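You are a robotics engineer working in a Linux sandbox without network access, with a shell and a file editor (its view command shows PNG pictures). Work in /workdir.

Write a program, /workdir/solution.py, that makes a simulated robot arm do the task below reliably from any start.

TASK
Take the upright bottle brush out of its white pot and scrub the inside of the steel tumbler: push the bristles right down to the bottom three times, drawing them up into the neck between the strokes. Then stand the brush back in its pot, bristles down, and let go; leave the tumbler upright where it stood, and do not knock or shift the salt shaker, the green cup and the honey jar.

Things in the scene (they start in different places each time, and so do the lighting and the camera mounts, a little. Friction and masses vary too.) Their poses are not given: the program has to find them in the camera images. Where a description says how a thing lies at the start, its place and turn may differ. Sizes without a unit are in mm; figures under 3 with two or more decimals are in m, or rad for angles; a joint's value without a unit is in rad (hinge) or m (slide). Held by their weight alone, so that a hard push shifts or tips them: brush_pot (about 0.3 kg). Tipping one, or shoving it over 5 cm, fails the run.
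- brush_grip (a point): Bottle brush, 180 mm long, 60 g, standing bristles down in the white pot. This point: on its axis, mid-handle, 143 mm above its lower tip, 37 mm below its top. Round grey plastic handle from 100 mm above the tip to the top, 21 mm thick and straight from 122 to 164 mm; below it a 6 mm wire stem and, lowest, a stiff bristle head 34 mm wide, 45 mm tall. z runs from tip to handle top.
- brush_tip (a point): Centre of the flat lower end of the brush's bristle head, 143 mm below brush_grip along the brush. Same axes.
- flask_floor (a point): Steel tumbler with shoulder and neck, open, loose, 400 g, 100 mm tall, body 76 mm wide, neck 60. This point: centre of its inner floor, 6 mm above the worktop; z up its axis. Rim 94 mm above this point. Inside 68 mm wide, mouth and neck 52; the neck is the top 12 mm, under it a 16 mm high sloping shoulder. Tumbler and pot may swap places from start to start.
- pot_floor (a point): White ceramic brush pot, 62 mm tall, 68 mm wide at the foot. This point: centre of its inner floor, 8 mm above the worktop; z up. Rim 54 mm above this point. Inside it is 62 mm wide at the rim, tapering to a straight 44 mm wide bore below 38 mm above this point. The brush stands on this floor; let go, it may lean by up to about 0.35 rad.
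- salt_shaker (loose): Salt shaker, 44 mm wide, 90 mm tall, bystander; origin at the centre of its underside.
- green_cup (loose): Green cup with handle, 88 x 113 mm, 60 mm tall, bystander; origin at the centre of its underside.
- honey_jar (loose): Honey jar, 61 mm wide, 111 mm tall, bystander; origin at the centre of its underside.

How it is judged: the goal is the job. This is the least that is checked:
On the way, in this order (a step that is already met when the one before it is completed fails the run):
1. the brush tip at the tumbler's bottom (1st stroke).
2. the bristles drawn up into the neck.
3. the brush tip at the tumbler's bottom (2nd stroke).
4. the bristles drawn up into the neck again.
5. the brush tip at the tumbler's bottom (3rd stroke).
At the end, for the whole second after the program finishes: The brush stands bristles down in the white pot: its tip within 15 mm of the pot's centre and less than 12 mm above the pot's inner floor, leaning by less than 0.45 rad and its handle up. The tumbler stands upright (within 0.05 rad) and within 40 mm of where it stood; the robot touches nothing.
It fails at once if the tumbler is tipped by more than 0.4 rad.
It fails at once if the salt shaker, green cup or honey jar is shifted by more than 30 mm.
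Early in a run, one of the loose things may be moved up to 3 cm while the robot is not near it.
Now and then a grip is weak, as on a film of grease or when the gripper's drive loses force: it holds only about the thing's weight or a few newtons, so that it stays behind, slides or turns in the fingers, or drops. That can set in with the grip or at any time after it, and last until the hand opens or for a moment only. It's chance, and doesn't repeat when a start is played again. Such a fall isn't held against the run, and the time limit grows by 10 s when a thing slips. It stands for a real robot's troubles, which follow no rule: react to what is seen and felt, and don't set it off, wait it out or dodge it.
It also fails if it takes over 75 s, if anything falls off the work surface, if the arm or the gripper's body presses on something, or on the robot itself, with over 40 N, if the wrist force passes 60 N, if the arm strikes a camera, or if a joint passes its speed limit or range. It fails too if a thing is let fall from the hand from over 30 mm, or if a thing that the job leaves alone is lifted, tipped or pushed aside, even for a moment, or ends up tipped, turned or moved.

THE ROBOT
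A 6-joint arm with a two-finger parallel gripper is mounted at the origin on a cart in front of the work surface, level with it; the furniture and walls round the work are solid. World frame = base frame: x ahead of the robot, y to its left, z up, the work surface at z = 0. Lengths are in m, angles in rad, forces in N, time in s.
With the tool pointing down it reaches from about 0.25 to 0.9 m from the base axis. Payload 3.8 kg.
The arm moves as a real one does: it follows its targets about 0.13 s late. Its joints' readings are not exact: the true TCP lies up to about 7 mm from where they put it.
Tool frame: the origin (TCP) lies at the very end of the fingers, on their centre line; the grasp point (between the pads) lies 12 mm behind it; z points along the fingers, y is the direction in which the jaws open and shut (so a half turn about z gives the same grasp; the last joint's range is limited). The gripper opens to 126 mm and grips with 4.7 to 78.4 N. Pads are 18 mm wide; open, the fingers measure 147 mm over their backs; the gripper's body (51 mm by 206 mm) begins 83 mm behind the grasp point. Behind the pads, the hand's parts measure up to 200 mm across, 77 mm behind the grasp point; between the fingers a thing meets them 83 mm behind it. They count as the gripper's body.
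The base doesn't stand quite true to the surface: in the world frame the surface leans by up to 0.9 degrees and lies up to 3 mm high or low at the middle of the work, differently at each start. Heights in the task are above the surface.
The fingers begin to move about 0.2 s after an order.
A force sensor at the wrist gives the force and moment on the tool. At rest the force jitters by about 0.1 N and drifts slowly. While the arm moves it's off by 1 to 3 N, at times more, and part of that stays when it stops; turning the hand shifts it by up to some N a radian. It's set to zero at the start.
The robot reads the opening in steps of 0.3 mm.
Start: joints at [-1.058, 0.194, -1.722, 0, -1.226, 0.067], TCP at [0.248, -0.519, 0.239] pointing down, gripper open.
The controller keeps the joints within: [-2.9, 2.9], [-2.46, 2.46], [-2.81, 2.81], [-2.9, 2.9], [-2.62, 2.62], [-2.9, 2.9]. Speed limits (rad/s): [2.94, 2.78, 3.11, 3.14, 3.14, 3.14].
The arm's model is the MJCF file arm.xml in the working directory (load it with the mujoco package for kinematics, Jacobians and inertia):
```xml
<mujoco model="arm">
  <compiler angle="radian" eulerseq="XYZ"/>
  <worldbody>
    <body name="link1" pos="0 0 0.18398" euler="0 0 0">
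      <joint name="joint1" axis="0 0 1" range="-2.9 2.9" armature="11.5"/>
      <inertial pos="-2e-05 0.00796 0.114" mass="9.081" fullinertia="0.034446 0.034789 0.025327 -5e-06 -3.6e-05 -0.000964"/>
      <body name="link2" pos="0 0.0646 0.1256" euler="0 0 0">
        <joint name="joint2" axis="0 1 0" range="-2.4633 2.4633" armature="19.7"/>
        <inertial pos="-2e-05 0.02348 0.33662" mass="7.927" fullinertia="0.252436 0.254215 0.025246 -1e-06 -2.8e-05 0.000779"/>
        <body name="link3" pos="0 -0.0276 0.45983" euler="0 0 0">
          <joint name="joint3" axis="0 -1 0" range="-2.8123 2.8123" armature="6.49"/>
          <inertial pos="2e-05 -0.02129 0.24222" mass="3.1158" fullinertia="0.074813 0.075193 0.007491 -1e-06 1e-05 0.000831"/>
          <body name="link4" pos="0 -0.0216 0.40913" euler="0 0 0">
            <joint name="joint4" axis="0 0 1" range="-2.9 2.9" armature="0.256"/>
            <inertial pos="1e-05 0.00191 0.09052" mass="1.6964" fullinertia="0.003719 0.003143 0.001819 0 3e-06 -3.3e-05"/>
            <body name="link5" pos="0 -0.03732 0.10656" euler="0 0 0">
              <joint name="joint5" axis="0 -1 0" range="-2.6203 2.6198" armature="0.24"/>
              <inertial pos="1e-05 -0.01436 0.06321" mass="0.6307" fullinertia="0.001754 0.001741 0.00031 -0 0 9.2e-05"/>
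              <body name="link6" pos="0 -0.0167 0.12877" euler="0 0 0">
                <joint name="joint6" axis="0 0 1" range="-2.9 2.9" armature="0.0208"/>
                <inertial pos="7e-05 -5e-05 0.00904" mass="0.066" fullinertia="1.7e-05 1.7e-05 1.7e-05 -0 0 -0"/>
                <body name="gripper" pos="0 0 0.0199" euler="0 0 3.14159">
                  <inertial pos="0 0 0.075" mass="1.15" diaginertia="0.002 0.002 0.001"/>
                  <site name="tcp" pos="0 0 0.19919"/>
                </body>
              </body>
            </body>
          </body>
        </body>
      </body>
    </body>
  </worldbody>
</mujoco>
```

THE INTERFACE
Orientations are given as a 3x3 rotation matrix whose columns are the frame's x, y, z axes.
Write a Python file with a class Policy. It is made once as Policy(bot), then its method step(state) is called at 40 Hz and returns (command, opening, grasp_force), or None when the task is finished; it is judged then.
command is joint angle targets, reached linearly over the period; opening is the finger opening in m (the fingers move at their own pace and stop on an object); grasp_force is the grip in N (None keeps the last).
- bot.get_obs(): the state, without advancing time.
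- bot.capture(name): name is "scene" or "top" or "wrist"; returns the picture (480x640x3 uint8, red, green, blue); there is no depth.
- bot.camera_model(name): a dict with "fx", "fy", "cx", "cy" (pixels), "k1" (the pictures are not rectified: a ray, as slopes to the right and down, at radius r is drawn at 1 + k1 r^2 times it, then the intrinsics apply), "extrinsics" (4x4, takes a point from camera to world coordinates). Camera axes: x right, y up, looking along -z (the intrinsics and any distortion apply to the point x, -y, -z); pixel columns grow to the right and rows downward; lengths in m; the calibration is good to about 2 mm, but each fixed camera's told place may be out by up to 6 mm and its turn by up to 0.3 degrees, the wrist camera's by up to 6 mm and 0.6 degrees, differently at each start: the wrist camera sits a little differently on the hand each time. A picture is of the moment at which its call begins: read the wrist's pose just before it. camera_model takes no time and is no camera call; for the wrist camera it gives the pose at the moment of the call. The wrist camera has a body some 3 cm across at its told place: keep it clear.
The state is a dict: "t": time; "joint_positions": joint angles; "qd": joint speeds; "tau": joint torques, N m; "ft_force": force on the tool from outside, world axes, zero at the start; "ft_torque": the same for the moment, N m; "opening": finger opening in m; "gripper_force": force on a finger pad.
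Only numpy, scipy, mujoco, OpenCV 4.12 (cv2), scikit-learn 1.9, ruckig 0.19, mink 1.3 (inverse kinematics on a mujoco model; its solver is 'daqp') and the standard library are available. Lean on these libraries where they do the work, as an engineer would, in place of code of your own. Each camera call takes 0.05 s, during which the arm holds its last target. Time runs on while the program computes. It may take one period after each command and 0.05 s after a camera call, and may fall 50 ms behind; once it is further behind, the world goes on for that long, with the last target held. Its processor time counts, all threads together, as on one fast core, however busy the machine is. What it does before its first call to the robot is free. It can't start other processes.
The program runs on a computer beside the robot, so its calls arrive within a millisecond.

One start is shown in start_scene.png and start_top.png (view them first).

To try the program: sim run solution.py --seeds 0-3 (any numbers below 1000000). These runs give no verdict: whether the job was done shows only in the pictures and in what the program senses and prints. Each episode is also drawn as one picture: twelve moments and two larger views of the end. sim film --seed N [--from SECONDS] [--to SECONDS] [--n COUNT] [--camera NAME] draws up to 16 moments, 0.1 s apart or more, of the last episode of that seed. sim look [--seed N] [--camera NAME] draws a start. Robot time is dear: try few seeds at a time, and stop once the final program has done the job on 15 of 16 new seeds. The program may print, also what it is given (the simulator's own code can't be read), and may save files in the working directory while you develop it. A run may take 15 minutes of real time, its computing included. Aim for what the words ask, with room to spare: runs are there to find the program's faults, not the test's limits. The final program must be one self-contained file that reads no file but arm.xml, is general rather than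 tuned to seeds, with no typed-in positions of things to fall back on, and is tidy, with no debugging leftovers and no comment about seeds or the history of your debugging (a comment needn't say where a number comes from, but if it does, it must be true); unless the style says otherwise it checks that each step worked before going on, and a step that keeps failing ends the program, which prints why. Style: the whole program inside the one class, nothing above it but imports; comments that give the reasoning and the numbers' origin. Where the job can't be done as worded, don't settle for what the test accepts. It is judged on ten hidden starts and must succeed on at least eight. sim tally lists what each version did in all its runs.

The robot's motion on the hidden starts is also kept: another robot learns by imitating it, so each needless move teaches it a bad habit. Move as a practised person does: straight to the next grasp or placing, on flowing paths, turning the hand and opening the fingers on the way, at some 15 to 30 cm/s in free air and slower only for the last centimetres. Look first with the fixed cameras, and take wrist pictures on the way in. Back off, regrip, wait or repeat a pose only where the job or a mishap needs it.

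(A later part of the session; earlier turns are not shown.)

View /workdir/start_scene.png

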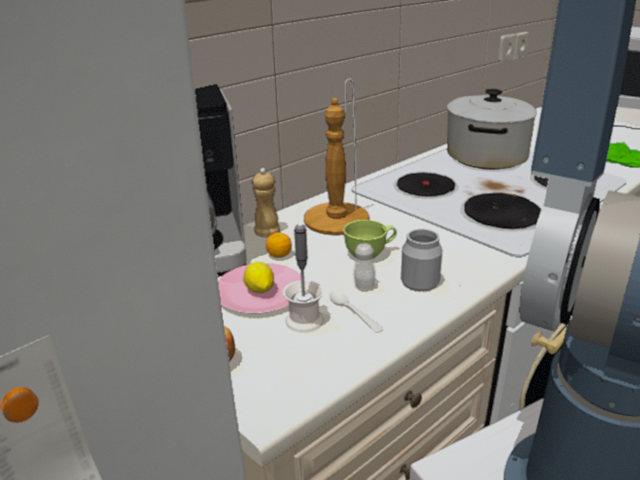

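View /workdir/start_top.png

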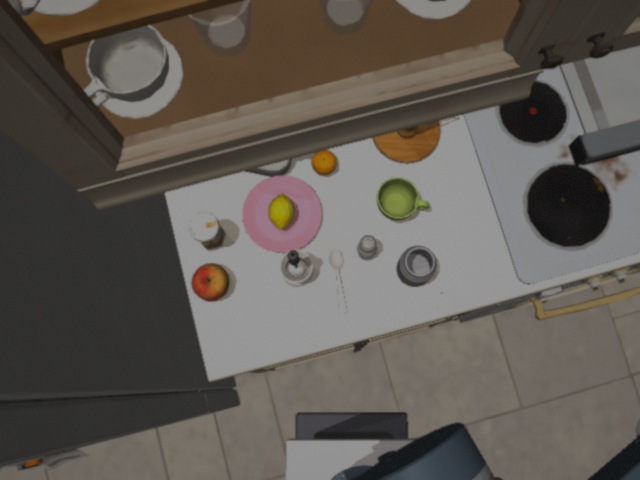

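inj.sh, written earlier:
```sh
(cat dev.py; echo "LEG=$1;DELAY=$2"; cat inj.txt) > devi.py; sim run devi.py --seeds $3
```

```bash
cd /workdir && sed -n 1,480p solution.py
```

```bash
cd /workdir && sed -n 480,1000p solution.py
```

```bash
cd /workdir && cat ed.py wrap.txt inj.sh inj2.txt plot.py; ls; sim tally
```

```text
from types import SimpleNamespace

import cv2
import mujoco
import numpy as np
from scipy.ndimage import maximum_filter
from scipy.spatial.transform import Rotation


class Policy:
    """Scrub the tumbler with the bottle brush, then stand the brush back in its pot.

    Seeing: pot, tumbler and brush are bodies of revolution of known size, so they are found by
    laying their outlines over the pictures' edges. The fixed cameras give their places to about
    a centimetre. The wrist camera, calibrated on the fingers, gives the last millimetres and
    shows how the brush sits in the hand. The floors of pot and tumbler are found by touch.

    Moving: a pose is (x, y, z of the TCP, heading, roll, tilt). The path is a sum of smooth
    moves that overlap in time, so corners are rounded and a correction needs no stop.

    The job is a generator that yields once a control period. Units are m, rad, N and s, except
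    in the tables of outlines, which are in mm.
    """

    class Dropped(Exception):
        """The brush is not in the hand."""

    class Stuck(Exception):
        """A step keeps failing, so the program ends."""

    DT = 0.025
    UP = np.array([0.0, 0.0, 1.0])
    UPRIGHT = np.eye(3)

    GRIP_AT = 0.151      # from the tip: about mid-handle, where the camera sees both its rings
    PAD_BACK = 0.012     # the grasp point lies this far behind the TCP
    OPEN = 0.065         # 22 mm of room on either side of the 21 mm handle
    FORCE = 20.0         # ample for 60 g, yet low, so that a jammed brush can give way
    STANDOFF = 0.08      # back along the fingers: their ends are then 2 cm above the handle
    CARRY_HEIGHT = 0.14  # tip over the worktop; tumbler and bystanders are 111 mm at most
    NECK_HEIGHT = 0.076  # tip over the floor: the 45 mm head fills the neck (82 to 94 mm)

    # A wall cabinet overhangs the work, just where the wrist of an upright hand would be. So the
    # hand leans back by TILT, the camera on its low side, from where it sees the brush and the
    # vessel under it.
    TILT = 0.52

    SPEED = 0.28         # free air
    NEAR_SPEED = 0.18    # into and out of a vessel
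    CREEP = 0.010        # touching costs 9 N/mm, so the arm's 0.13 s lag adds about 12 N
    TOUCH = 4.5          # above the force sensor's 1 to 3 N error in motion

    # ------------------------------------------------------------------ set-up and interface

    def __init__(self, bot):
        self.bot = bot
        cv2.setNumThreads(1)
        self.model = mujoco.MjModel.from_xml_path("arm.xml")
        self.data = mujoco.MjData(self.model)

        # Sizes are the task's, a dark thing's a shade less, as it looks in the pictures. The pot's
        # waist and rim and the handle's taper and two dark rings were measured in pictures. The
        # bristles are left out: their stripes mislead.
        tumbler = self._turned(
            [(37.7, 4, 37.7, 72, 6), (37.7, 72, 30, 88, 2)],
            [(29.8, 100, None, 20, 0), (25.9, 100, None, 20, 0), (37.7, 72, -0.5, 12, 0), (36.7, 2, 0, 10, 0)])
        pot = self._turned(
            [(26, 14, 26, 40, 3)],
            [(34, 62, None, 20, 0), (31, 62, None, 20, 0), (22, 46, None, 14, 0), (34, 3, 0, 12, 0)])
        self.brush_shape = self._turned(
            [(3, 48, 3, 96, 6), (6.5, 103, 10, 117, 3), (10.3, 124, 10.3, 164, 6)],
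            [(10.3, 118.5, 0, 12, 1), (10.5, 168.5, 0, 12, 1)])
        # floor, rim: heights over the worktop; play: how far the 34 mm head can stand off centre;
        # base: the centre of the underside; known: placed from close by; felt: how much higher the
        # floor was touched, with the present grip, than seen; doubt: how far off that may still be.
        self.pot = SimpleNamespace(name="pot", shape=pot, floor=0.008, rim=0.062, play=0.005,
                                   base=None, known=False, felt=0.0, doubt=0.0)
        self.tumbler = SimpleNamespace(name="tumbler", shape=tumbler, floor=0.006, rim=0.100, play=0.017,
                                       base=None, known=False, felt=0.0, doubt=0.0)

        self.vessel = self.pot   # what the brush is in or over
        self.held = None         # the brush's tip and frame in the tool frame
        self.grasped = None      # where its tip was in that frame when the fingers closed
        self.slipped = False     # the brush has moved in the fingers since it was grasped
        self.strokes = 0
        self.raised = False      # the bristles have been up in the neck since the last stroke

        self.clock = 0.0
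        self.moves = []
        self.opening = self.OPEN
        self.state = self.q = self.goal = self.home = self.mount = self.first_top = None
        self.job = self._job()

    def step(self, state):
        self.state = state
        try:
            next(self.job)
        except StopIteration:
            return None
        except self.Stuck as reason:
            print(f"Stopped after {self.strokes} strokes: {reason}")
            return None
        self.clock += self.DT
        q = self._ik(self._target(self.clock), self.q)
        # 2 rad/s is safely under every joint's speed limit.
        self.q = self.q + (q - self.q) / max(1.0, np.abs(q - self.q).max() / (2.0 * self.DT))
        return self.q, self.opening, self.FORCE

    # ------------------------------------------------------------------ the job

    def _job(self):
        self.q = np.array(self.state["joint_positions"], float)
        tcp, R = self._fk(self.q)
        self.goal = self.home = np.r_[tcp, self._angles(R, tcp)]
        self._calibrate_wrist()
        self._survey()
        brush = yield from self._approach()
        # One grasp does the job. After a slip the brush is stood in a vessel and taken afresh.
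        for _ in range(7):
            try:
                if brush:
                    yield from self._grasp(*brush)
                    yield from self._scrub()
                else:
                    yield from self._fetch()
                yield from self._release()
            except self.Dropped as reason:
                print(f"At {self.state['t']:.1f} s {reason}; looking for it")
                self.held, self.opening = None, self.OPEN
                self._halt(0.25)
            brush = yield from self._find_brush()
            if brush and self.strokes == 3 and self.vessel is self.pot:
                print(f"Done at {self.state['t']:.1f} s: three strokes, and the brush stands in its pot")
                return
        raise self.Stuck("the brush keeps slipping")

    def _scrub(self):
        """Go on with the job until the brush stands on the pot's floor, or on any after a slip."""
        while True:
            if self.strokes == 3:
                yield from self._carry(self.pot)
            elif self.vessel is self.pot:
                yield from self._carry(self.tumbler)
            else:
                yield from self._draw_up()
            yield from self._press()
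            if self.vessel is self.tumbler and self.raised:
                self.strokes, self.raised = min(self.strokes + 1, 3), False
            if self.slipped or self.vessel is self.pot:
                return

    def _approach(self):
        """Head for the brush, correcting the aim with a wrist picture on the way in."""
        self._move(self._standoff(self._grip_pose(self._floor(self.pot), self.UP)), self.SPEED)
        # Pictures smear at full speed, so the first is taken as the hand slows.
        for ahead in (0.33, -0.1):
            yield from self._run(ahead)
            view = yield from self._look()
            # The dark handle is a surer mark than the white pot. They may have been moved by 3 cm.
            tip, match = self._upright(view, self.brush_shape, self._floor(self.pot), 0.045, self.GRIP_AT)
            if match > 0.55:
                self.pot.base = tip - self.pot.floor * self.UP
                return tip, self.UPRIGHT
        return (yield from self._find_brush())

    def _grasp(self, tip, frame):
        pose = self._grip_pose(tip, frame[:, 2])
        # A small correction merges into the way down; a large one must be nearly done before it.
        large = np.linalg.norm(self._standoff(pose) - self.goal) > 0.03
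        self._move(self._standoff(pose), self.SPEED, 0.35 if large else 0.2)
        if large:
            yield from self._run(0.3)
        self._move(pose, self.NEAR_SPEED, 0.35)
        # The fingers start 0.2 s late, so they meet the handle just as the arm comes to rest.
        yield from self._run(0.0)
        yield from self._close(tip, frame, self._standoff(pose))
        self.pot.doubt, self.tumbler.doubt = 0.003, 0.005
        leaning = frame[2, 2] < np.cos(0.1)
        if self.vessel is self.pot and not self.pot.known and not leaning:
            # Where the brush stood, in the arm's own readings, is the best aim for putting it back.
            self.pot.base, self.pot.known = self._tip() - self.pot.floor * self.UP, True
        # A brush that leaned or stood aside is first set straight, or it would catch under the neck.
        floor = self._floor(self.vessel)
        if leaning or np.linalg.norm((tip - floor)[:2]) > 0.008:
            self._move(self._hold_pose(floor + 0.01 * self.UP), 0.1, 0.35)
            yield from self._run(-0.1 if leaning else 0.2)
        if leaning:
            # Only now that it is free of the wall does it lie flat between the pads.
            view = self._wrist_view()
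            self.held = self._brush_as_grasped(view, view.tcp + view.hand @ self.held[0], view.hand @ self.held[1])
            self.grasped, self.pot.doubt, self.tumbler.doubt = self.held[0], 0.009, 0.009

    def _close(self, tip, frame, way_out):
        """Close the fingers on the brush and measure how it sits in them; back out if they miss."""
        width, self.opening, widths = self.opening, 0.0, []
        for _ in range(50):
            yield
            widths.append(self.state["opening"])
            if widths[-1] < 0.03 and len(widths) > 3 and widths[-4] - widths[-1] < 0.0005:
                break
        if not 0.017 < widths[-1] < 0.025:
            self.opening = width
            yield from self._wait(0.5)
            self._move(way_out, self.NEAR_SPEED, 0.35)
            yield from self._run(0.0)
            raise self.Dropped("the fingers missed the brush")
        self.held = self._brush_as_grasped(self._wrist_view(), tip, frame)
        self.grasped, self.slipped = self.held[0], False
        self.pot.felt = self.tumbler.felt = 0.0

    def _carry(self, to):
        """Lift the brush out and take it over the other vessel, unless it slips on the way up."""
        start = self.vessel
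        self._move(self._hold_pose(start.base + self.CARRY_HEIGHT * self.UP), self.NEAR_SPEED, 0.35)
        while self._tip(planned=True)[2] < start.base[2] + start.rim - 0.01:
            yield from self._tick()
        self._check_grip((yield from self._look()))
        if self.slipped:
            self._halt(0.2)
            yield from self._run(0.0)
            return
        yield from self._deliver(to)

    def _deliver(self, to):
        """Take the brush over a vessel's mouth and line it up."""
        self._move(self._hold_pose(to.base + self.CARRY_HEIGHT * self.UP), self.SPEED)
        yield from self._run(0.35)
        self.vessel, self.raised = to, to is self.tumbler
        # Curve down to just over the mouth. The hand is slow there, so the picture is sharp.
        over = (to.rim + 0.026) * self.UP
        self._move(self._hold_pose(to.base + over), self.NEAR_SPEED, 0.3)
        for ahead in (0.33, 0.05, -0.3, -0.6):
            yield from self._run(ahead)
            view, aim = (yield from self._look()), self.goal
            self._check_grip(view)
            if self._locate(to, view):
                self._move(self._hold_pose(to.base + over), self.SPEED, 0.17)
                # A small correction is over before the tip is at the rim; a large one is checked again.
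                if np.linalg.norm((self.goal - aim)[:2]) < 0.016:
                    return
        raise self.Stuck(f"can't line the brush up with the {to.name}")

    def _draw_up(self):
        floor = self._floor(self.tumbler) + self.tumbler.felt * self.UP
        self._move(self._hold_pose(floor + self.NECK_HEIGHT * self.UP), self.NEAR_SPEED, 0.3)
        yield from self._run(0.08)
        self._check_grip((yield from self._look()))
        # The picture is taken at the turning point, while the lagging arm is still rising.
        self.raised = self._tip()[2] - floor[2] > self.NECK_HEIGHT - 0.016

    def _press(self):
        """Push the brush down until its tip is on the vessel's floor."""
        vessel = self.vessel
        for _ in range(4):
            floor = self._floor(vessel) + vessel.felt * self.UP
            # A quick move whose slowing down runs into a creep through the floor's height.
            ramp = 0.3
            above = vessel.doubt + self.CREEP * ramp / 2
            self._move(self._hold_pose(floor + above * self.UP), self.NEAR_SPEED, ramp)
            creeping, forces, felt = False, [], False
            while not felt and (not creeping or self._time_left() > -0.15):
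                if not creeping and self._time_left() <= ramp:
                    self._move(self._hold_pose(floor - 0.006 * self.UP), self.CREEP, ramp)
                    creeping = True
                yield from self._tick()
                forces.append(self.state["ft_force"][2])
                height = self._tip()[2] - floor[2]
                felt = forces[-1] - np.median(forces) > (self.TOUCH if height < 0.012 else 2 * self.TOUCH)
            if felt:
                self._ease_off(0.0)
                if height < 0.012:
                    vessel.felt, vessel.doubt = vessel.felt + height, 0.0
                    return
                print(f"At {self.state['t']:.1f} s the brush caught {height * 1000:.0f} mm above the floor")
                self._move(self.goal + [0, 0, 0.015, 0, 0, 0], self.NEAR_SPEED, 0.2)
                yield from self._run(-0.3)
            view = self._wrist_view()
            self._check_grip(view)
            # A weak grip lets the brush slide up before any force is felt; then the picture tells.
            height = self._tip()[2] - floor[2]
            if not felt and self.slipped and height < 0.005:
                return
            if felt:
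                self._locate(vessel, view, 0.0)
            else:
                vessel.felt += min(height, 0.0)
        raise self.Stuck(f"the brush won't go down to the {vessel.name}'s floor")

    def _release(self):
        self.held, self.opening = None, self.OPEN
        for _ in range(60):
            yield
            if self.state["opening"] > 0.032:
                break
        else:
            raise self.Stuck("the fingers don't open")
        self._move(self._standoff(self.goal), self.NEAR_SPEED, 0.35)
        yield from self._run(-0.1)

    def _check_grip(self, view):
        """Update how the brush sits in the fingers, and note whether the grip is failing."""
        self.held = self._brush_in_hand(view)
        # Pictures of a brush at rest in the hand differ by up to 4 mm at the tip.
        moved, force = np.linalg.norm(self.held[0] - self.grasped), self.state["gripper_force"]
        if not self.slipped and (moved > 0.006 or force < 0.6 * self.FORCE):
            print(f"At {self.state['t']:.1f} s the grip is weak: {force:.0f} N, brush moved {moved * 1000:.0f} mm")
            self.slipped = True

    def _find_brush(self):
        """Tip and frame of the brush, if it is in the vessel over which it was let go or lost."""
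        if np.linalg.norm((self.goal[:3] - self.vessel.base)[:2]) > 0.11:
            return None
        lookout = self._standoff(self._grip_pose(self._floor(self.vessel), self.UP))
        if self._time_left() > 0 or np.linalg.norm((lookout - self.goal)[:3]) > 0.02:
            self._move(lookout, self.SPEED, 0.35)
            yield from self._run(-0.2)
        for _ in range(2):
            view = self._wrist_view()
            self._locate(self.vessel, view)
            brush = self._standing_brush(view, self.vessel)
            if brush:
                return brush
            yield from self._wait(0.7)   # it may still be rocking
        return None

    def _fetch(self):
        """Pick a fallen brush off the worktop and stand it in the pot."""
        # From the start pose the arm hides nothing from the top camera.
        self._move(self.home, self.SPEED)
        yield from self._run(-0.1)
        tip, frame = self._lying_brush(self._fixed_view("top"))
        # The fingers open only a little and stay 12 cm up, over everything that stands about.
        self.opening = 0.045
        pose = self._pick_pose(tip, frame[:, 2], 0.12)
        if self._room(pose) < 0:
            raise self.Stuck("the fallen brush lies too near the furniture to be picked up")
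        # Large turns of the hand are made over the worktop's front edge, clear of the furniture.
        clear = np.array([0.35, -0.09, 0.29])
        for goal, ahead in ((np.r_[clear, pose[3:]], 0.3), (pose, -0.2)):
            self._move(goal, self.SPEED)
            yield from self._run(ahead)
        tip, frame = self._lying_brush(self._wrist_view(), tip, frame)
        above = self._pick_pose(tip, frame[:, 2], 0.12)
        self._move(above, self.NEAR_SPEED, 0.25)
        # Down until something is touched, slowly enough to keep that under 30 N.
        self._move(self._pick_pose(tip, frame[:, 2], tip[2] - 0.03), 0.02)
        rest = self.state["ft_force"]
        while self._time_left() > 0 and np.linalg.norm(self.state["ft_force"] - rest) < self.TOUCH:
            yield
        self._ease_off(0.001)
        yield from self._run(-0.1)
        if self.goal[2] > (tip + self.GRIP_AT * frame[:, 2])[2]:
            self._move(above, self.NEAR_SPEED, 0.35)
            yield from self._run(0.0)
            raise self.Stuck("something stands in the way of the fallen brush")
        yield from self._close(tip, frame, above)

        self.vessel = self.pot
        over = self.pot.base + self.CARRY_HEIGHT * self.UP
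        upright = self._hold_pose(over)
        for goal, ahead in ((above, 0.2), (np.r_[clear, above[3:]], 0.4),
                            (np.r_[clear, upright[3], 0, 0], 0.4), (upright, -0.2)):
            self._move(goal, self.SPEED)
            yield from self._run(ahead)
        # Held crosswise, the head is out of the wrist camera's view; the scene camera sees it.
        self.held = self._brush_from_side(self._scene_view(self.pot))
        self.grasped, self.pot.doubt = self.held[0], 0.008
        self._move(self._hold_pose(over), self.NEAR_SPEED, 0.25)
        yield from self._run(0.3)
        yield from self._press()

    # ------------------------------------------------------------------ poses of the hand

    def _floor(self, vessel):
        return vessel.base + vessel.floor * self.UP

    def _tip(self, planned=False):
        """The held brush's tip, by the joint readings or by the present target."""
        if planned:
            pose = self._target(self.clock)
            return pose[:3] + self._rotation(pose[3:]) @ self.held[0]
        tcp, R = self._fk(self.state["joint_positions"])
        return tcp + R @ self.held[0]

    def _standoff(self, pose):
        return pose - np.r_[self.STANDOFF * self._rotation(pose[3:])[:, 2], 0, 0, 0]

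    @staticmethod
    def _headings(point, tilt):
        """Headings for work at a point, best first. The best keeps the last joint off its stop,
        the wrist off the cooker hood on the right, and the hand's body off the fridge on the left.
        A hand that leans far back has to come from the side, or its wrist would meet the base."""
        best = 0.4 + 1.3 * np.arctan2(point[1], point[0]) + np.clip(2 * (tilt - 0.6), 0, 0.6)
        return best + np.array([0, 0.2, -0.2, 0.4, -0.4, 0.6, 0.8, 1.0, 1.2])

    def _grip_pose(self, tip, axis):
        """The pose that takes a standing or leaning brush by mid-handle, the pads flat along it."""
        grip = tip + self.GRIP_AT * axis
        poses = []
        for slant in self.TILT + np.array([0, 0.12, -0.12, 0.24]):
            ahead = Rotation.from_euler("z", -self._headings(tip, slant)[0]).apply(axis)[0]
            for heading in self._headings(tip, slant - ahead):
                x, y, z = Rotation.from_euler("z", -heading).apply(axis)
                angles = np.array([heading, np.arctan2(-y, z), slant - np.arcsin(x)])
                poses.append(np.r_[grip + self.PAD_BACK * self._rotation(angles)[:, 2], angles])
        return self._first_clear(poses, lambda pose: [pose, self._standoff(pose)])

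    def _pick_pose(self, tip, axis, height):
        """The pose over a lying brush's handle: nearly upright, the camera on the bristles' side.
        Where the last joint can't turn that far, the closing pads swing the brush round."""
        grip = tip + 0.13 * axis   # near the stem, away from whatever the handle's end fell against
        bearing = np.arctan2(grip[1], grip[0])
        turn = np.clip((np.arctan2(axis[1], axis[0]) - bearing) % (2 * np.pi), 0.45, 2 * np.pi - 0.45)
        return np.array([grip[0], grip[1], height, bearing + turn, 0.0, -0.15])

    def _hold_pose(self, tip):
        """The pose that holds the brush upright with its tip at the given point. If the hand can't
        lean that far, the brush leans instead, about the middle of its head."""
        x, y, z = axis = self.held[1][:, 2]
        tilt = np.clip(np.arctan2(-x, -z), 0.35, 1.25)
        poses = []
        for heading in self._headings(tip, tilt):
            angles = np.array([heading, np.arcsin(y), tilt])
            head = self._rotation(angles) @ (self.held[0] + 0.022 * axis)
            poses.append(np.r_[tip + 0.022 * self.UP - head, angles])
        # The heading has to serve from the floor to the carrying height, so as not to turn midway.
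        return self._first_clear(poses, lambda pose: [pose + [0, 0, h - tip[2], 0, 0, 0]
                                                      for h in (0.0, self.CARRY_HEIGHT)])

    def _first_clear(self, poses, needs):
        """The first pose whose needed poses all have 2 cm of room, or else the one with the most."""
        room = []
        for pose in poses:
            room.append(min(self._room(p) for p in needs(pose)))
            if room[-1] > 0.02:
                return pose
        if max(room) < 0:
            raise self.Stuck("the arm has no room to reach the brush's place")
        return poses[int(np.argmax(room))]

    def _room(self, pose):
        """Distance of arm and hand from the built-in furniture; negative if out of reach."""
        bearing = np.arctan2(pose[1], pose[0])
        q = self._ik(pose, np.array([bearing, 0, -2.0, 0, -1.0, np.pi + bearing - pose[3]]), 30)
        tcp, R = self._fk(q)
        if np.linalg.norm(tcp - pose[:3]) > 0.001 or np.any(np.abs(q) > self.model.jnt_range[:, 1] - 0.12):
            return -1.0
        # Spheres along forearm and wrist, at the ends of the gripper's body, and round the camera.
        joints = self.data.xpos[3:]
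        arm = np.vstack([np.linspace(a, b, 4) for a, b in zip(joints, joints[1:])])
        hand = tcp + np.array([[0, 0.085, -0.11], [0, -0.085, -0.11], [0, 0.085, -0.15],
                               [0, -0.085, -0.15], [0.07, 0, -0.18]]) @ R.T
        x, y, z = np.vstack([arm, hand]).T
        radius = np.r_[np.full(len(arm), 0.055), np.full(len(hand), 0.027)]
        # The furniture's faces, triangulated with the cameras; its run is turned 0.255 rad to the base.
        deep, left = x * np.cos(0.255) + y * np.sin(0.255), y * np.cos(0.255) - x * np.sin(0.255)
        cabinet = [0.58 - deep, 0.53 - z]
        hood = [0.466 - deep, 0.55 - z, left + 0.39]
        fridge = [0.27 - deep, 0.24 - left]
        return min((np.linalg.norm(np.maximum(gaps, 0), axis=0) - radius).min() for gaps in (cabinet, hood, fridge))

    # ------------------------------------------------------------------ kinematics and motion

    @staticmethod
    def _rotation(angles):
        """Tool frame: fingers down, tilted towards the heading, the camera on the side behind."""
        return Rotation.from_euler("ZXY", angles * [1, 1, -1]).as_matrix() * [-1, 1, -1]

    @staticmethod
    def _angles(R, point):
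        """Inverse of _rotation, with the heading on the turn that the last joint can reach."""
        heading, roll, tilt = Rotation.from_matrix(R * [-1, 1, -1]).as_euler("ZXY") * [1, 1, -1]
        bearing = np.arctan2(point[1], point[0])
        return np.array([bearing + (heading - bearing) % (2 * np.pi), roll, tilt])

    def _fk(self, q):
        self.data.qpos[:] = q
        mujoco.mj_kinematics(self.model, self.data)
        return self.data.site_xpos[0].copy(), self.data.site_xmat[0].reshape(3, 3).copy()
```

```text

    def _ik(self, pose, q, rounds=6):
        """Damped Newton steps from q, which keep the arm on its present branch."""
        R, J = self._rotation(pose[3:]), np.zeros((6, 6))
        limit = self.model.jnt_range[:, 1] - 0.05
        for _ in range(rounds):
            tcp, now = self._fk(q)
            error = np.r_[pose[:3] - tcp, cv2.Rodrigues(R @ now.T)[0].ravel()]
            if np.abs(error).max() < 2e-5:
                break
            mujoco.mj_comPos(self.model, self.data)
            mujoco.mj_jacSite(self.model, self.data, J[:3], J[3:], 0)
            dq = np.linalg.solve(J.T @ J + 1e-4 * np.eye(6), J.T @ error)
            q = np.clip(q + dq / max(1.0, np.abs(dq).max() / 0.4), -limit, limit)
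        return q

    def _move(self, goal, speed, ramp=0.5):
        """Start a move to the goal, on top of those under way. A radian counts as 0.22 m."""
        change = goal - self.goal
        length = max(np.linalg.norm(change[:3]), 0.22 * np.linalg.norm(change[3:]))
        self.moves.append((self.clock, max(length / speed, ramp), ramp, change))
        self.goal = goal

    def _target(self, t):
        """The pose at time t. Each move speeds up and slows down along half a cosine."""
        def covered(t, ramp):
            if t >= ramp:
                return t - ramp / 2
            return t / 2 - ramp / (2 * np.pi) * np.sin(np.pi * t / ramp) if t > 0 else 0.0

        pose = self.goal.copy()
        for start, cruise, ramp, change in self.moves:
            pose -= change * (1 - (covered(t - start, ramp) - covered(t - start - cruise, ramp)) / cruise)
        return pose

    def _halt(self, ramp):
        """Swap the moves under way for the slowing-down half of one."""
        pose = self._target(self.clock)
        velocity = (pose - self._target(self.clock - 0.001)) / 0.001
        self.moves = [(self.clock - ramp, ramp, ramp, velocity * ramp)]
        self.goal = pose + velocity * ramp / 2

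    def _ease_off(self, gap):
        """Stop after a touch, and give back the targets' lead over the arm, and with it the pressure."""
        self._halt(self.DT)
        lead = self._fk(self.state["joint_positions"])[0][2] - self.goal[2]
        self._move(self.goal + [0, 0, lead + gap, 0, 0, 0], self.SPEED, 0.05)

    def _time_left(self):
        return max(start + cruise + ramp for start, cruise, ramp, _ in self.moves) - self.clock

    def _run(self, ahead):
        """Let the moves run until they have this long to go (negative: until they are long over)."""
        while self._time_left() > ahead:
            yield from self._tick()

    def _wait(self, seconds):
        for _ in range(round(seconds / self.DT)):
            yield from self._tick()

    def _tick(self):
        yield
        # Even the stem would keep the fingers 6 mm apart.
        if self.held is not None and self.state["opening"] < 0.004:
            raise self.Dropped("the brush slid out of the fingers")

    # ------------------------------------------------------------------ finding the things

    def _calibrate_wrist(self):
        """Find how the wrist camera really sits on the hand, from the outline of the open fingers."""
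        camera = self.bot.camera_model("wrist")
        tcp, R = self._fk(self.q)
        told = np.array(camera["extrinsics"])
        eye, turn = R.T @ (told[:3, 3] - tcp), R.T @ told[:3, :3] * [1, -1, -1]
        view = self._view(camera, self.bot.capture("wrist"), turn, eye, 0.01)
        # Straight edges in the tool frame, y counted from the pad's face, as fitted to wrist
        # pictures: the pad's far side and end, the finger's back and end, and its root.
        finger = [((-7.8, 0.2, -3), (-8.6, 0.7, -30), 8), ((-7, 0, -1), (6, 0.1, -1), 6),
                  ((9, 7.3, -3), (8.6, 9.7, -33), 8), ((9, 3.5, 0), (9, 6, 0), 3),
                  ((9.1, 12, -38), (9.1, 16.5, -38), 4), ((8.2, 18.5, -41), (7.1, 21, -58.5), 6)]
        half = [0, self.state["opening"] * 500, 0]
        fingers = [(np.add(a, half) * [1, side, 1], np.add(b, half) * [1, side, 1], count)
                   for a, b, count in finger for side in (-1, 1)]
        body = [((26.6, -25, -103.8), (26.6, 25, -103.8), 12)]
        shape = self._straight(fingers, eye)
        span = np.arange(-0.008, 0.0081, 0.001)
        shifts = eye + self._grid(span, span, span[::2] - 0.002)
        origin = self._best(view, shape, shifts)
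        sigma = [0.003] * 3 + [0.005] * 3   # half the mount's stated 6 mm and 0.6 degrees
        origin, frame, _ = self._fit([view], shape, origin, self.UPRIGHT, sigma, (3, 2, 2))
        # The body's edge is so near the camera that it can be matched only from this first fit.
        origin, frame, match = self._fit([view], self._straight(fingers + body, eye), origin, frame, sigma,
                                         (8, 5, 3, 2, 2))
        if match < 0.4:
            raise self.Stuck("the wrist camera doesn't show the fingers")
        self.mount = frame.T @ turn, eye - frame.T @ (origin - eye)

    def _survey(self):
        """Find the tumbler and the pot with the brush, anywhere in reach, with the fixed cameras."""
        xs, ys = np.arange(0.30, 0.66, 0.005), np.arange(-0.32, 0.34, 0.005)
        places = self._grid(xs, ys, [0.0])

        def nearby(scores):
            return maximum_filter(scores.reshape(len(xs), -1), 5).ravel()

        for _ in range(3):
            top, scene = self._fixed_view("top"), self._fixed_view("scene")
            self.first_top = top
            worktop = np.quantile(self._colours(top, places).mean(1), 0.75)
            matches = []
            for vessel in (self.tumbler, self.pot):
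                above = self._score(top, vessel.shape, places, self.UPRIGHT[None])
                # Both are colourless, unlike the round fruit and the cup; lamps tint by up to 0.1.
                colour = self._colours(top, places + vessel.rim * self.UP)
                above -= 2 * np.maximum(np.ptp(colour, axis=1) / colour.max(1) - 0.12, 0)
                if vessel is self.pot:
                    # White on white is faint; the dark handle standing in it tells the pot apart.
                    above += np.minimum(1 - self._colours(top, places + 0.15 * self.UP).max(1) / worktop, 0.3)
                # The side view is asked only near the likelier places; the two may disagree by 1 cm.
                likely = nearby(above) > np.quantile(nearby(above), 0.8)
                side = np.zeros(len(places))
                side[likely] = self._score(scene, vessel.shape, places[likely], self.UPRIGHT[None])
                if vessel is self.pot:
                    side[likely] += self._score(scene, self.brush_shape, places[likely] + vessel.floor * self.UP,
                                                self.UPRIGHT[None])
                total = above + nearby(side)
                if vessel is self.pot:
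                    total[np.linalg.norm(places - self.tumbler.base, axis=1) < 0.07] = 0
                vessel.base = places[total.argmax()].copy()
                matches.append(total.max())
            if min(matches) > 0.5:
                return
        raise self.Stuck("the fixed cameras don't show the tumbler and the pot with the brush")

    def _upright(self, view, shape, origin, span, middle):
        """Place and match of an upright body within span of origin; middle is its outline's height."""
        steps = np.arange(-span, span + 0.001, 0.0025)
        origin = self._best(view, shape, origin + self._grid(steps, steps, [0.0]))
        # At a wrong height one edge gets taken for the next, so heights are tried along the sight.
        sight = origin + middle * self.UP - view.eye
        x, y, z = self._grid(*[np.arange(-0.004, 0.0041, 0.001)] * 2, np.arange(-0.012, 0.0121, 0.002)).T
        origin = self._best(view, shape, origin + np.c_[x, y, 0 * z] + np.outer(z, sight / sight[2]))
        # The worktop leans by up to 0.016 rad.
        origin, _, match = self._fit([view], shape, origin, self.UPRIGHT, [0.004] * 3 + [0.006] * 3,
                                     (3, 2, 2), middle)
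        return origin, match

    def _locate(self, vessel, view, tolerance=0.005):
        """Refine a vessel's place in a wrist picture; it may have been moved by 3 cm since the survey.
        A known place gives way only to a clear picture that puts it more than the tolerance away."""
        if self.held is not None:
            tip, frame = self.held
            self._mask(view, tip + self._grid([-0.018, 0.018], [-0.018, 0.018], [0.008, 0.04]) @ frame.T)
        base, match = self._upright(view, vessel.shape, vessel.base, 0.045, vessel.rim)
        if abs(base[2]) < 0.02 and match > (0.48 if vessel.known else 0.35):
            if not vessel.known or np.linalg.norm((base - vessel.base)[:2]) > tolerance:
                vessel.base, vessel.known = base, True
        return vessel.known

    def _standing_brush(self, view, vessel):
        """Tip and frame of a brush that stands or leans in the vessel; None if it isn't there."""
        floor, frame = self._floor(vessel), self.UPRIGHT
        tip, match = self._upright(view, self.brush_shape, floor, vessel.play + 0.005, self.GRIP_AT)
        if match < 0.62 or abs(tip[2] - floor[2]) > 0.007:
            # A leaning brush may point at the wrist camera, so the scene camera joins in. Mid-handle
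            # is up to 66 mm off centre; the tip is under it, or between the middle and the far wall.
            views = [view, self._scene_view(vessel)]
            steps = np.arange(-0.066, 0.067, 0.002)
            handles = self._grid(steps, steps, [0.0])
            off = np.linalg.norm(handles, axis=1) + 1e-9
            handles, off = handles[off < 0.066], off[off < 0.066, None]
            tips = np.vstack([handles * np.minimum(1, vessel.play / off)]
                             + [-back * handles / off for back in (0.0, 0.006, 0.012, 0.018)])
            leans = (np.tile(handles, (5, 1)) - tips) / self.GRIP_AT
            sines = np.linalg.norm(leans, axis=1, keepdims=True)
            frames = self._frames(leans + np.sqrt(1 - sines ** 2) * self.UP)
            tips = floor + tips + 0.015 * sines * self.UP   # a leaning head stands on its edge
            best = sum(self._score(v, self.brush_shape, tips, frames) for v in views).argmax()
            tip, frame, match = self._fit(views, self.brush_shape, tips[best], frames[best],
                                          [0.005, 0.005, 0.003] + [0.1] * 3, (6, 4, 3, 2, 2))
            if match < 0.45 or not self._dark_handle(view, tip, frame):
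                return None
        return (tip, frame) if np.linalg.norm((tip - floor)[:2]) < vessel.play + 0.012 else None

    def _dark_handle(self, view, tip, frame):
        """Whether the picture is dark grey where this pose puts the handle."""
        colour = np.median(self._colours(view, tip + np.outer(np.linspace(0.11, 0.16, 9), frame[:, 2])), 0)
        return colour.max() < 0.8 * np.quantile(view.image[::8, ::8], 0.8) and np.ptp(colour) < 0.12 * colour.max()

    def _lying_brush(self, view, tip=None, frame=None):
        """Tip and frame of the brush on the worktop: anywhere in a top view, or near a given pose."""
        anywhere = tip is None
        if anywhere:
            # Its handle is where the picture has gone dark since the survey.
            handles = self._grid(np.arange(0.25, 0.7, 0.003), np.arange(-0.35, 0.38, 0.003), [0.011])
            handles = handles[np.argsort(self._change(view, handles))[:600]]
            bearings = np.arange(0, 2 * np.pi, 0.06)
        else:
            steps = np.arange(-0.016, 0.0161, 0.002)
            handles = tip + self.GRIP_AT * frame[:, 2] + self._grid(steps, steps, steps[2:-2:2])
            bearings = np.arctan2(frame[1, 2], frame[0, 2]) + np.arange(-0.09, 0.091, 0.03)
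        # The head is thicker than the handle, so the brush slopes down to its top by 0.05 rad.
        frames = self._frames(np.c_[np.cos(bearings), np.sin(bearings), np.full(len(bearings), -0.05)])
        frames = np.repeat(frames, len(handles), 0)
        tips = np.tile(handles, (len(bearings), 1)) - self.GRIP_AT * frames[:, :, 2]
        scores = self._score(view, self.brush_shape, tips, frames)
        if anywhere:
            # The handle looks much alike from either end; the head lies where the picture has changed too.
            for along in (0.012, 0.024, 0.036):
                scores += np.minimum(np.abs(self._change(view, tips + along * frames[:, :, 2])), 0.07)
        best = scores.argmax()
        tip, frame, match = self._fit([view], self.brush_shape, tips[best], frames[best],
                                      [0.003] * 3 + [0.02] * 3, (3, 2, 2), self.GRIP_AT)
        if match < 0.42:
            raise self.Stuck("the brush is neither in the vessel nor lying in sight on the worktop")
        return tip, frame

    def _change(self, top, points):
        """By what share a top view is lighter at these points than at the survey, exposure aside."""
        ratio = self._colours(top, points).mean(1) / self._colours(self.first_top, points).mean(1)
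        return ratio / np.median(ratio) - 1

    def _brush_from_side(self, view):
        """Tip and frame, in the tool frame, of the held brush as a fixed camera sees it."""
        tcp, hand = self._fk(self.state["joint_positions"])
        tip, frame = self.held
        across = np.cross(self.UP, tcp - view.eye)
        shifts, turns, _ = self._grid(np.arange(-0.01, 0.0101, 0.001), np.arange(-0.3, 0.301, 0.01), [0.0]).T
        frames = hand @ Rotation.from_euler("y", turns[:, None]).as_matrix() @ frame
        grip = tcp + hand @ (tip + self.GRIP_AT * frame[:, 2])
        tips = grip + np.outer(shifts, across / np.linalg.norm(across)) - self.GRIP_AT * frames[:, :, 2]
        best = (self._score(view, self.brush_shape, tips, frames) - 0.2 * np.abs(turns)).argmax()
        return hand.T @ (tips[best] - tcp), hand.T @ frames[best]

    def _brush_as_grasped(self, view, tip, frame):
        """Tip and frame, in the tool frame, of the brush that stood so before the fingers closed.
        The pads have centred it and lined it up, but left its lean along them as it was."""
        tip = view.tcp + view.hand @ (view.hand.T @ (tip - view.tcp) * [1, 0, 1])
        frame = view.hand @ self._frames(view.hand.T @ frame[:, 2] * [[1, 0, 1]])[0]
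        # The vessel's wall may still hold it a little askew.
        steps = np.arange(-0.009, 0.0091, 0.0015)
        x, z, skews = self._grid(steps, steps, np.arange(-0.12, 0.121, 0.03)).T
        frames = frame @ Rotation.from_euler("x", skews[:, None]).as_matrix()
        tips = tip + np.c_[x, 0 * x, z] @ view.hand.T + self.GRIP_AT * (frame[:, 2] - frames[:, :, 2])
        best = self._score(view, self.brush_shape, tips, frames).argmax()
        tip, frame, _ = self._fit([view], self.brush_shape, tips[best], frames[best],
                                  [0.003] * 3 + [0.02, 0.004, 0.02], (5, 4, 3, 2, 2), self.GRIP_AT)
        return view.hand.T @ (tip - view.tcp), view.hand.T @ frame

    def _brush_in_hand(self, view):
        """Tip and frame of the held brush, in the tool frame. Between the pads it can slide along
        itself and turn about the grasp point; the places of its two rings give just these two."""
        tip, frame = self.held
        slides, turns, _ = self._grid(np.arange(-0.05, 0.0301, 0.002), np.arange(-0.48, 0.481, 0.03), [0.0]).T
        pad = -self.PAD_BACK * self.UP
        turned = Rotation.from_euler("y", turns[:, None]).as_matrix()
        tips = view.tcp + (pad + turned @ (tip - pad) + slides[:, None] * (turned @ frame[:, 2])) @ view.hand.T
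        frames = view.hand @ turned @ frame
        # If one ring is hidden, the smallest turn that fits is the likeliest.
        best = (self._score(view, self.brush_shape, tips, frames) - 0.1 * np.abs(turns)).argmax()
        # The pose it had is tried as well, and is kept unless the new one fits clearly better.
        old, new = (self._fit([view], self.brush_shape, tips[i], frames[i], [0.0003, 0.0003, 0.003] + [0.03] * 3,
                              (4, 3, 2), (pad - tip) @ frame[:, 2] - slides[i])
                    for i in (np.hypot(slides, turns).argmin(), best))
        tip, frame, match = new if new[2] > old[2] + 0.05 else old
        if match < 0.35:
            return self.held
        return view.hand.T @ (tip - view.tcp), view.hand.T @ frame

    # ------------------------------------------------------------------ outlines in pictures
    # A shape is a function of a view and of K poses (origins, frames). It gives N points of the
    # outline: a basis for each pose, the points and their tangents in that basis, which of them
    # face the camera, and which lie on a dark line instead of on an edge.

    @staticmethod
    def _turned(flanks, rings):
        """A body of revolution. Flanks (r0, z0, r1, z1, points) are seen where the sight grazes them.
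        Rings (r, z, slope, points, is a line) are seen where the wall, of slope dr/dz, faces the
        camera, or all round if the slope is None."""
        rows = []
        for r0, z0, r1, z1, count in flanks:
            for s in (np.arange(count) + 0.5) / count:
                rows += [(r0 + s * (r1 - r0), z0 + s * (z1 - z0), (r1 - r0) / (z1 - z0), side, 1, 0)
                         for side in (-1, 1)]
        for r, z, slope, count, line in rings:
            arc, slope = (np.pi, np.nan) if slope is None else (1.8, slope)
            rows += [(r, z, slope, arc * ((2 * i + 1) / count - 1), 0, line) for i in range(count)]
        r, z, slope, angle, flank, line = np.array(rows, np.float32).T
        r, z, flank = r / 1000, z / 1000, flank > 0

        def shape(view, origins, frames):
            axis = np.broadcast_to(frames[:, :, 2], origins.shape)
            sight = view.eye - origins
            height = np.sum(sight * axis, 1, keepdims=True)
            distance = np.linalg.norm(sight - height * axis, axis=1, keepdims=True)
            front = (sight - height * axis) / distance
            graze = (r + slope * (height.astype(np.float32) - z)) / distance.astype(np.float32)
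            cos = np.where(flank, np.clip(graze, -1, 1), np.cos(angle))
            sin = np.where(flank, angle * np.sqrt(1 - cos * cos), np.sin(angle))
            points = np.stack(np.broadcast_arrays(r * cos, r * sin, z), 1)
            tangents = np.stack(np.broadcast_arrays(np.where(flank, slope * cos, -sin),
                                                    np.where(flank, slope * sin, cos), flank), 1)
            seen = np.where(flank, np.abs(graze) < 1, ~(cos < graze))
            return np.stack([front, np.cross(axis, front), axis], 2), points, tangents, seen, line > 0
        return shape

    @staticmethod
    def _straight(edges, origin):
        """A body with straight edges (from, to, points), about the given origin."""
        spots = [(np.array(a), np.array(b), (i + 0.5) / count) for a, b, count in edges for i in range(count)]
        points = np.float32([(a + s * (b - a)) / 1000 - origin for a, b, s in spots]).T[None]
        tangents = np.float32([b - a for a, b, _ in spots]).T[None]
        seen = np.ones(len(spots), bool)
        return lambda view, origins, frames: (frames, points, tangents, seen, ~seen)

    @staticmethod
    def _grid(xs, ys, zs):
        return np.stack(np.meshgrid(xs, ys, zs, indexing="ij"), -1).reshape(-1, 3)

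    @staticmethod
    def _frames(axes):
        """Frames with these z axes, and y as near to the old y as can be."""
        z = axes / np.linalg.norm(axes, axis=1, keepdims=True)
        x = np.cross([1e-6, 1.0, 1e-6], z)
        x /= np.linalg.norm(x, axis=1, keepdims=True)
        return np.stack([x, np.cross(z, x), z], 2)

    def _fixed_view(self, name):
        camera = self.bot.camera_model(name)
        pose = np.array(camera["extrinsics"])
        # Its stated errors move the picture by some 3 pixels.
        return self._view(camera, self.bot.capture(name), pose[:3, :3] * [1, -1, -1], pose[:3, 3], 3.0)

    def _scene_view(self, vessel):
        """A scene view, shifted so that the vessel is where the wrist camera has put it."""
        view = self._fixed_view("scene")
        sight = vessel.base - view.eye
        steps = np.arange(-0.014, 0.0141, 0.001)
        places = vessel.base + self._grid(steps, steps, [0.0]) @ self._frames(sight[None])[0].T
        view.eye, view.slack = view.eye + vessel.base - self._best(view, vessel.shape, places), 1.0
        return view

    def _look(self):
        """A wrist view. The targets stand still for the two periods that a picture takes, so they
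        run one period ahead before it and catch one up after it, and the arm flows through."""
        self.clock += self.DT
        yield from self._tick()
        self.clock += self.DT
        return self._wrist_view()

    def _wrist_view(self):
        state = self.bot.get_obs()
        image = self.bot.capture("wrist")
        tcp, hand = self._fk(state["joint_positions"])
        turn, eye = self.mount
        view = self._view(self.bot.camera_model("wrist"), image, hand @ turn, tcp + hand @ eye, 0.1)
        view.tcp, view.hand = tcp, hand
        # Mask the hand's own parts: the fingers, their roots and the body, as boxes in the tool frame.
        half = state["opening"] / 2 + 0.002
        boxes = [self._grid([-0.01, 0.01], [side * half, side * (half + width)], depth)
                 for side in (-1, 1) for width, depth in ((0.01, [0.001, -0.04]), (0.022, [-0.036, -0.1]))]
        for box in boxes + [self._grid([0.0, 0.027], [-0.1, 0.1], [-0.103, -0.135])]:
            self._mask(view, box)
        return view

    def _mask(self, view, corners):
        """Leave out of the matching what lies behind a convex body, given in the tool frame."""
        turn, eye = self.mount
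        p = (corners - eye) @ turn
        pixels = np.stack(self._pixels(view, p[:, 0] / p[:, 2], p[:, 1] / p[:, 2]), 1)
        cv2.fillConvexPoly(view.free, cv2.convexHull(pixels.astype(np.int32)), 0)

    @staticmethod
    def _view(camera, image, turn, eye, slack):
        """A picture made ready for matching. turn has the columns right, down and ahead; slack is
        how many pixels the whole picture may be out."""
        # The square root evens out contrast between light and shadow.
        smooth = cv2.GaussianBlur(cv2.sqrt(image.astype(np.float32)), (0, 0), 0.8)
        gx, gy = (cv2.Sobel(smooth, -1, dx, 1 - dx, scale=1 / 8) for dx in (1, 0))
        mean = np.full((1, 3), 1 / 3, np.float32)
        xx, yy, xy = (cv2.transform(product, mean) for product in (gx * gx, gy * gy, gx * gy))
        # Edge direction as a doubled angle, which is blind to the sign of the contrast. Its length
        # levels off at 1, so that a hard shadow counts little more than a faint true edge.
        size = cv2.sqrt(xx + yy) + 1e-6
        gain = 1 / (size * (size + 0.25))
        field = cv2.GaussianBlur(cv2.merge([(xx - yy) * gain, 2 * xy * gain]), (0, 0), 1.0)
        return SimpleNamespace(camera=camera, turn=turn, eye=eye, slack=slack, image=smooth, field=field,
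                               free=np.ones(image.shape[:2], np.uint8))

    @staticmethod
    def _pixels(view, x, y):
        fx, fy, cx, cy, k1 = (float(view.camera[key]) for key in ("fx", "fy", "cx", "cy", "k1"))
        bend = 1 + k1 * np.minimum(x * x + y * y, 1)
        return cx + fx * bend * x, cy + fy * bend * y

    def _colours(self, view, points):
        p = (points - view.eye) @ view.turn
        u, v = self._pixels(view, p[:, 0] / p[:, 2], p[:, 1] / p[:, 2])
        return view.image[np.clip(np.rint(v), 0, 479).astype(int), np.clip(np.rint(u), 0, 639).astype(int)] + 1e-3

    def _project(self, view, shape, origins, frames):
        """The outline's points in the camera frame, with their pixels and their normals in the picture."""
        basis, points, tangents, seen, line = shape(view, origins, frames)
        basis = (view.turn.T @ basis).astype(np.float32)
        p = basis @ points + ((origins - view.eye) @ view.turn).astype(np.float32)[:, :, None]
        t = basis @ tangents
        x, y = p[:, 0] / p[:, 2], p[:, 1] / p[:, 2]
        nx, ny = t[:, 1] - y * t[:, 2], x * t[:, 2] - t[:, 0]
        length = np.sqrt(nx * nx + ny * ny) + 1e-9
        u, v = self._pixels(view, x, y)
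        seen = seen & (cv2.remap(view.free, u, v, cv2.INTER_NEAREST) > 0)
        return SimpleNamespace(p=p, u=u, v=v, nx=nx / length, ny=ny / length, seen=seen, line=line)

    def _score(self, view, shape, origins, frames):
        """For each pose, from 0 to 1, how well the outline runs along edges."""
        scores = []
        for i in range(0, len(origins), 500):   # in lots that fit the processor's cache
            o = self._project(view, shape, origins[i:i + 500], frames[i:i + 500] if len(frames) > 1 else frames)
            field = cv2.remap(view.field, o.u, o.v, cv2.INTER_LINEAR)
            along = np.maximum(field[..., 0] * (o.nx * o.nx - o.ny * o.ny) + field[..., 1] * 2 * o.nx * o.ny, 0)
            scores.append((along * o.seen).mean(1))
        return np.concatenate(scores)

    def _best(self, view, shape, origins, frame=UPRIGHT):
        return origins[self._score(view, shape, origins, frame[None]).argmax()]

    def _nearest_edges(self, view, shape, origin, frame, shift, reach):
        """For each visible point of the outline: the point, its normal, how many pixels along that
        the best edge within reach lies, and that edge's weight."""
        o = self._project(view, shape, origin[None], frame[None])
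        seen = o.seen[0]
        normals = np.c_[o.nx[0], o.ny[0]]
        steps = np.arange(-reach - 4, reach + 4.1, 0.5)
        spots = (np.c_[o.u[0], o.v[0]] + shift)[:, None] + steps[:, None] * normals[:, None]
        strip = cv2.remap(view.image, spots.astype(np.float32), None, cv2.INTER_CUBIC,
                          borderMode=cv2.BORDER_REPLICATE)
        edge = np.sqrt(np.mean((strip[:, 8:-6] - strip[:, 6:-8]) ** 2, 2))
        # A ring is up to 4 pixels wide: its middle is compared with what lies 3.5 pixels to each side.
        grey = cv2.blur(strip.mean(2), (5, 1))
        dark_line = np.maximum((grey[:, :-14] + grey[:, 14:]) / 2 - grey[:, 7:-7], 0)
        response = np.where(o.line[:, None], dark_line, edge)
        before, peak, after, steps = response[:, :-2], response[:, 1:-1], response[:, 2:], steps[8:-8]
        merit = (peak >= before) * (peak > after) * peak / (peak + 0.3) * np.exp(-0.5 * (steps / reach) ** 2)
        best = np.arange(len(merit)), merit.argmax(1)
        before, peak, after = before[best], peak[best], after[best]
        between = np.clip(0.25 * (after - before) / np.maximum(2 * peak - before - after, 1e-6), -0.25, 0.25)
        weight = (merit[best] > 0) * peak ** 2 / (peak ** 2 + 0.15 ** 2)   # 0.15: about the pictures' noise
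        return o.p[0].T[seen].astype(float), normals[seen], (steps[best[1]] + between)[seen], weight[seen]

    def _fit(self, views, shape, origin, frame, sigma, reaches, pivot=0.0):
        """Robust Gauss-Newton fit of a pose to the edges, one round for each reach (pixels). sigma is
        how far the pose may be out along its own axes, and about them at pivot up its z axis.
        Returns the origin, the frame, and the share of the outline that lies on edges."""
        prior = 1 / np.r_[sigma, np.repeat([view.slack for view in views], 2)] ** 2
        x = np.zeros(len(prior))
        centre, start = origin + pivot * frame[:, 2], frame
        for reach in reaches:
            H, b, matched, total = np.diag(prior), -prior * x, 0.0, 0
            for i, view in enumerate(views):
                own = slice(6 + 2 * i, 8 + 2 * i)
                p, normals, offsets, weights = self._nearest_edges(view, shape, origin, frame, x[own], reach)
                pull = np.c_[normals, -np.sum(normals * p[:, :2], 1) / p[:, 2]] @ view.turn.T @ start
                pull *= view.camera["fx"] / p[:, 2:]
                J = np.zeros((len(p), len(x)))
                J[:, :3], J[:, own] = pull, normals
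                J[:, 3:6] = np.cross((p @ view.turn.T + view.eye - centre) @ start - x[:3], pull)
                # Cauchy weights; an edge is good to about 0.7 pixels.
                w = weights / (1 + (offsets / (0.35 * reach)) ** 2) / 0.7 ** 2
                H += J.T @ (J * w[:, None])
                b += J.T @ (w * offsets)
                matched, total = matched + weights @ (np.abs(offsets) < 1), total + len(p)
            x += np.linalg.solve(H, b)
            frame = start @ Rotation.from_rotvec(x[3:6]).as_matrix()
            origin = centre + start @ x[:3] - pivot * frame[:, 2]
        return origin, frame, matched / max(total, 30)
```

```text
s=open('/workdir/solution.py').read()
def rep(a,b):
    global s
    assert s.count(a)==1,(s.count(a),a)
    s=s.replace(a,b)
def between(a,b,new):
    global s
    i=s.index(a);j=s.index(b,i);s=s[:i]+new+s[j:]
def done():
    open('/workdir/solution.py','w').write(s);open('/workdir/dev.py','w').write(s+open('/workdir/wrap.txt').read())

import pickle,time,traceback
_P=Policy
class Policy(_P):
    def __init__(s,bot):
        _P.__init__(s,bot); s.log=[]; s.pics=[]; s.fn='/workdir/data/r%d.pkl'%(time.time_ns()//1000%10**10); np.set_printoptions(precision=1,suppress=True); print(s.fn); s.note=[]
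    def _view(s,camera,image,turn,eye,slack):
        v=_P._view(camera,image,turn,eye,slack); v.fits=[]; s.pics.append((s.bot.get_obs(),camera,image,turn,eye,v.fits)); return v
    def _fit(s,views,shape,*a,**k):
        r=_P._fit(s,views,shape,*a,**k); s.match=r[2]
        for v in views:
            o=s._project(v,shape,r[0][None],r[1][None]); v.fits.append(np.c_[o.u[o.seen],o.v[o.seen]])
        return r
    def _locate(s,ves,*a):
        b=ves.base.copy(); r=_P._locate(s,ves,*a); print(' %.1f loc'%s.state['t'],ves.name,ves.base*1e3,(ves.base-b)*1e3,'m%.2f'%s.match); return r
    def _standing_brush(s,v,ves,*a):
        r=_P._standing_brush(s,v,ves,*a); print(' %.1f stand'%s.state['t'],r and ((r[0]-s._floor(ves))*1e3,r[1][:2,2]*100),'m%.2f'%s.match); return r
    def _brush_in_hand(s,v):
        r=_P._brush_in_hand(s,v); s.note.append('%.1f:%s%.2f'%(s.state['t'],(r[0]-s.held[0])*1e3,s.match)); return r
    def _lying_brush(s,*a):
        try: r=_P._lying_brush(s,*a)
        finally: print(' lying m%.2f'%s.match)
        print(' %.1f lying'%s.state['t'],(r[0]+.147*r[1][:,2])*1e3,r[1][:,2]*100); return r
    def _brush_from_side(s,v):
        r=_P._brush_from_side(s,v); print(' side',s.held[0]*1e3,r[0]*1e3); t,H=s._fk(s.state['joint_positions']); o=s._project(v,s.brush_shape,(t+H@r[0])[None],(H@r[1])[None]); v.fits.append(np.c_[o.u[o.seen],o.v[o.seen]]); return r
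    def _press(s):
        z=s.vessel.felt; yield from _P._press(s); s.note.append('<%s %.1f>'%(s.vessel.name,(s.vessel.felt-z)*1e3))
    def step(s,st):
        r=_P.step(s,st)
        s.log.append(np.r_[st['t'],s._target(s.clock),s._fk(st['joint_positions'])[0],st['ft_force'],st['opening'],st['gripper_force'],st['joint_positions']])
        if r is None:
            print(' '.join(s.note)); l=np.array(s.log); k=l[:,13]<.03; print(' min pad force',np.sort(l[k,14])[min(20,k.sum()-1)] if k.any() else None)
        if r is None: pickle.dump((s.pics,s.log),open(s.fn,'wb'))
        return r
(cat dev.py; echo "LEG=$1;DELAY=$2"; cat inj.txt) > devi.py; sim run devi.py --seeds $3

_D=Policy
class Policy(_D):
    once=False
    def _draw_up(s):
        if s.once or s.strokes!=1: yield from _D._draw_up(s); return
        s.once=True; k=int(abs(s.tumbler.base[1])*1e4)%5 if MODE<0 else MODE; print(' INJECT',k)
        if k==4:
            yield from _D._draw_up(s); s.opening=.03; yield from s._wait(.2); s.opening=0; yield from s._wait(1); return
        g=s._hold_pose(s._floor(s.tumbler)+[0,0,.009]); g2=g.copy(); g2[4:]+=[(.24,0),(-.24,0),(0,.24),(0,-.24)][k]
        g2[:3]+=(s._rotation(g[3:])-s._rotation(g2[3:]))@(s.held[0]+.03*s.held[1][:,2]); s._move(g2,.1,.4); yield from s._run(-.1)
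        s.opening=.09; s.held=None; yield from s._wait(.6); s._move(s._standoff(s.goal),.15,.3); yield from s._run(0); raise s.Dropped('injected')
from util import *
import sys
ims=[]
for f in sys.argv[1:]:
    p,l=pickle.load(open(f,'rb'));l=np.array(l);I=np.full((420,1800,3),255,np.uint8);t=l[:,0];X=t/max(25,t[-1])*1780+10
    v=np.r_[0,np.linalg.norm(np.diff(l[:,7:10],axis=0),axis=1)/np.diff(t)]
    for y,c in((v*1000,(255,0,0)),(l[:,9]*1000,(0,0,255)),(l[:,12]*5+20,(0,160,0)),(l[:,14]*5,(200,0,200)),(l[:,13]*1000,(0,0,0))):
        cv2.polylines(I,[np.c_[X,410-y].astype(np.int32)],False,c,1,cv2.LINE_AA)
    for k in range(0,int(max(25,t[-1]))+1):cv2.putText(I,str(k),(int(k/max(25,t[-1])*1780+6),418),0,.4,(0,0,0))
    for k in(100,200,300):I[410-k,::6]=150
    for x in p:I[:15,int(x[0]['t']/max(25,t[-1])*1780+10)]=0
    ims.append(I)
save('a',np.vstack(ims))
arm.xml
cab.py
cal.py
cal2.py
cal3.py
cal4.py
core.py
data
dev.py
devi.py
ed.py
inj.sh
inj.txt
inj2.txt
inj3.txt
offline.py
old
pics
plot.py
post.py
post2.py
probe.py
probe2.py
probe3.py
replay.py
show.py
show2.py
solution.py
start_scene.png
start_top.png
surv.py
util.py
v1.py
wrap.txt
versions 1-7: 72 runs
version 8, dev.py: 3 runs, on seeds 11,17-18; peak wrist force 19 N, highest fall 0 mm, largest shift of a thing to be left alone 1 mm
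version 9, devi.py: 1 runs, on seeds 19; peak wrist force 3 N, highest fall 92 mm, largest shift of a thing to be left alone 115 mm
version 10, devi.py: 4 runs, on seeds 19-22; peak wrist force 6 N, highest fall 105 mm, largest shift of a thing to be left alone 46 mm
version 11, devi.py: 4 runs, on seeds 19-22; peak wrist force 39 N, highest fall 115 mm, largest shift of a thing to be left alone 82 mm
version 12, devi.py: 2 runs, on seeds 23-24; peak wrist force 35 N, highest fall 116 mm, largest shift of a thing to be left alone 41 mm
version 13, devi.py: 1 runs, on seeds 24; peak wrist force 24 N, highest fall 0 mm, largest shift of a thing to be left alone 0 mm
version 14, devi.py: 1 runs, on seeds 26; peak wrist force 23 N, highest fall 0 mm, largest shift of a thing to be left alone 0 mm
version 15, devi.py: 1 runs, on seeds 27; peak wrist force 20 N, highest fall 1 mm, largest shift of a thing to be left alone 1 mm
version 16, devi.py: 1 runs, on seeds 28; peak wrist force 18 N, highest fall 45 mm, largest shift of a thing to be left alone 0 mm
version 17, devi.py: 4 runs, on seeds 29-32; peak wrist force 36 N, highest fall 0 mm, largest shift of a thing to be left alone 1 mm
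version 18, devi.py: 2 runs, on seeds 19,22; peak wrist force 62 N, highest fall 103 mm, largest shift of a thing to be left alone 30 mm
version 19, devi.py: 1 runs, on seeds 23; peak wrist force 42 N, highest fall 104 mm, largest shift of a thing to be left alone 0 mm
The program as it stands hasn't run.
```

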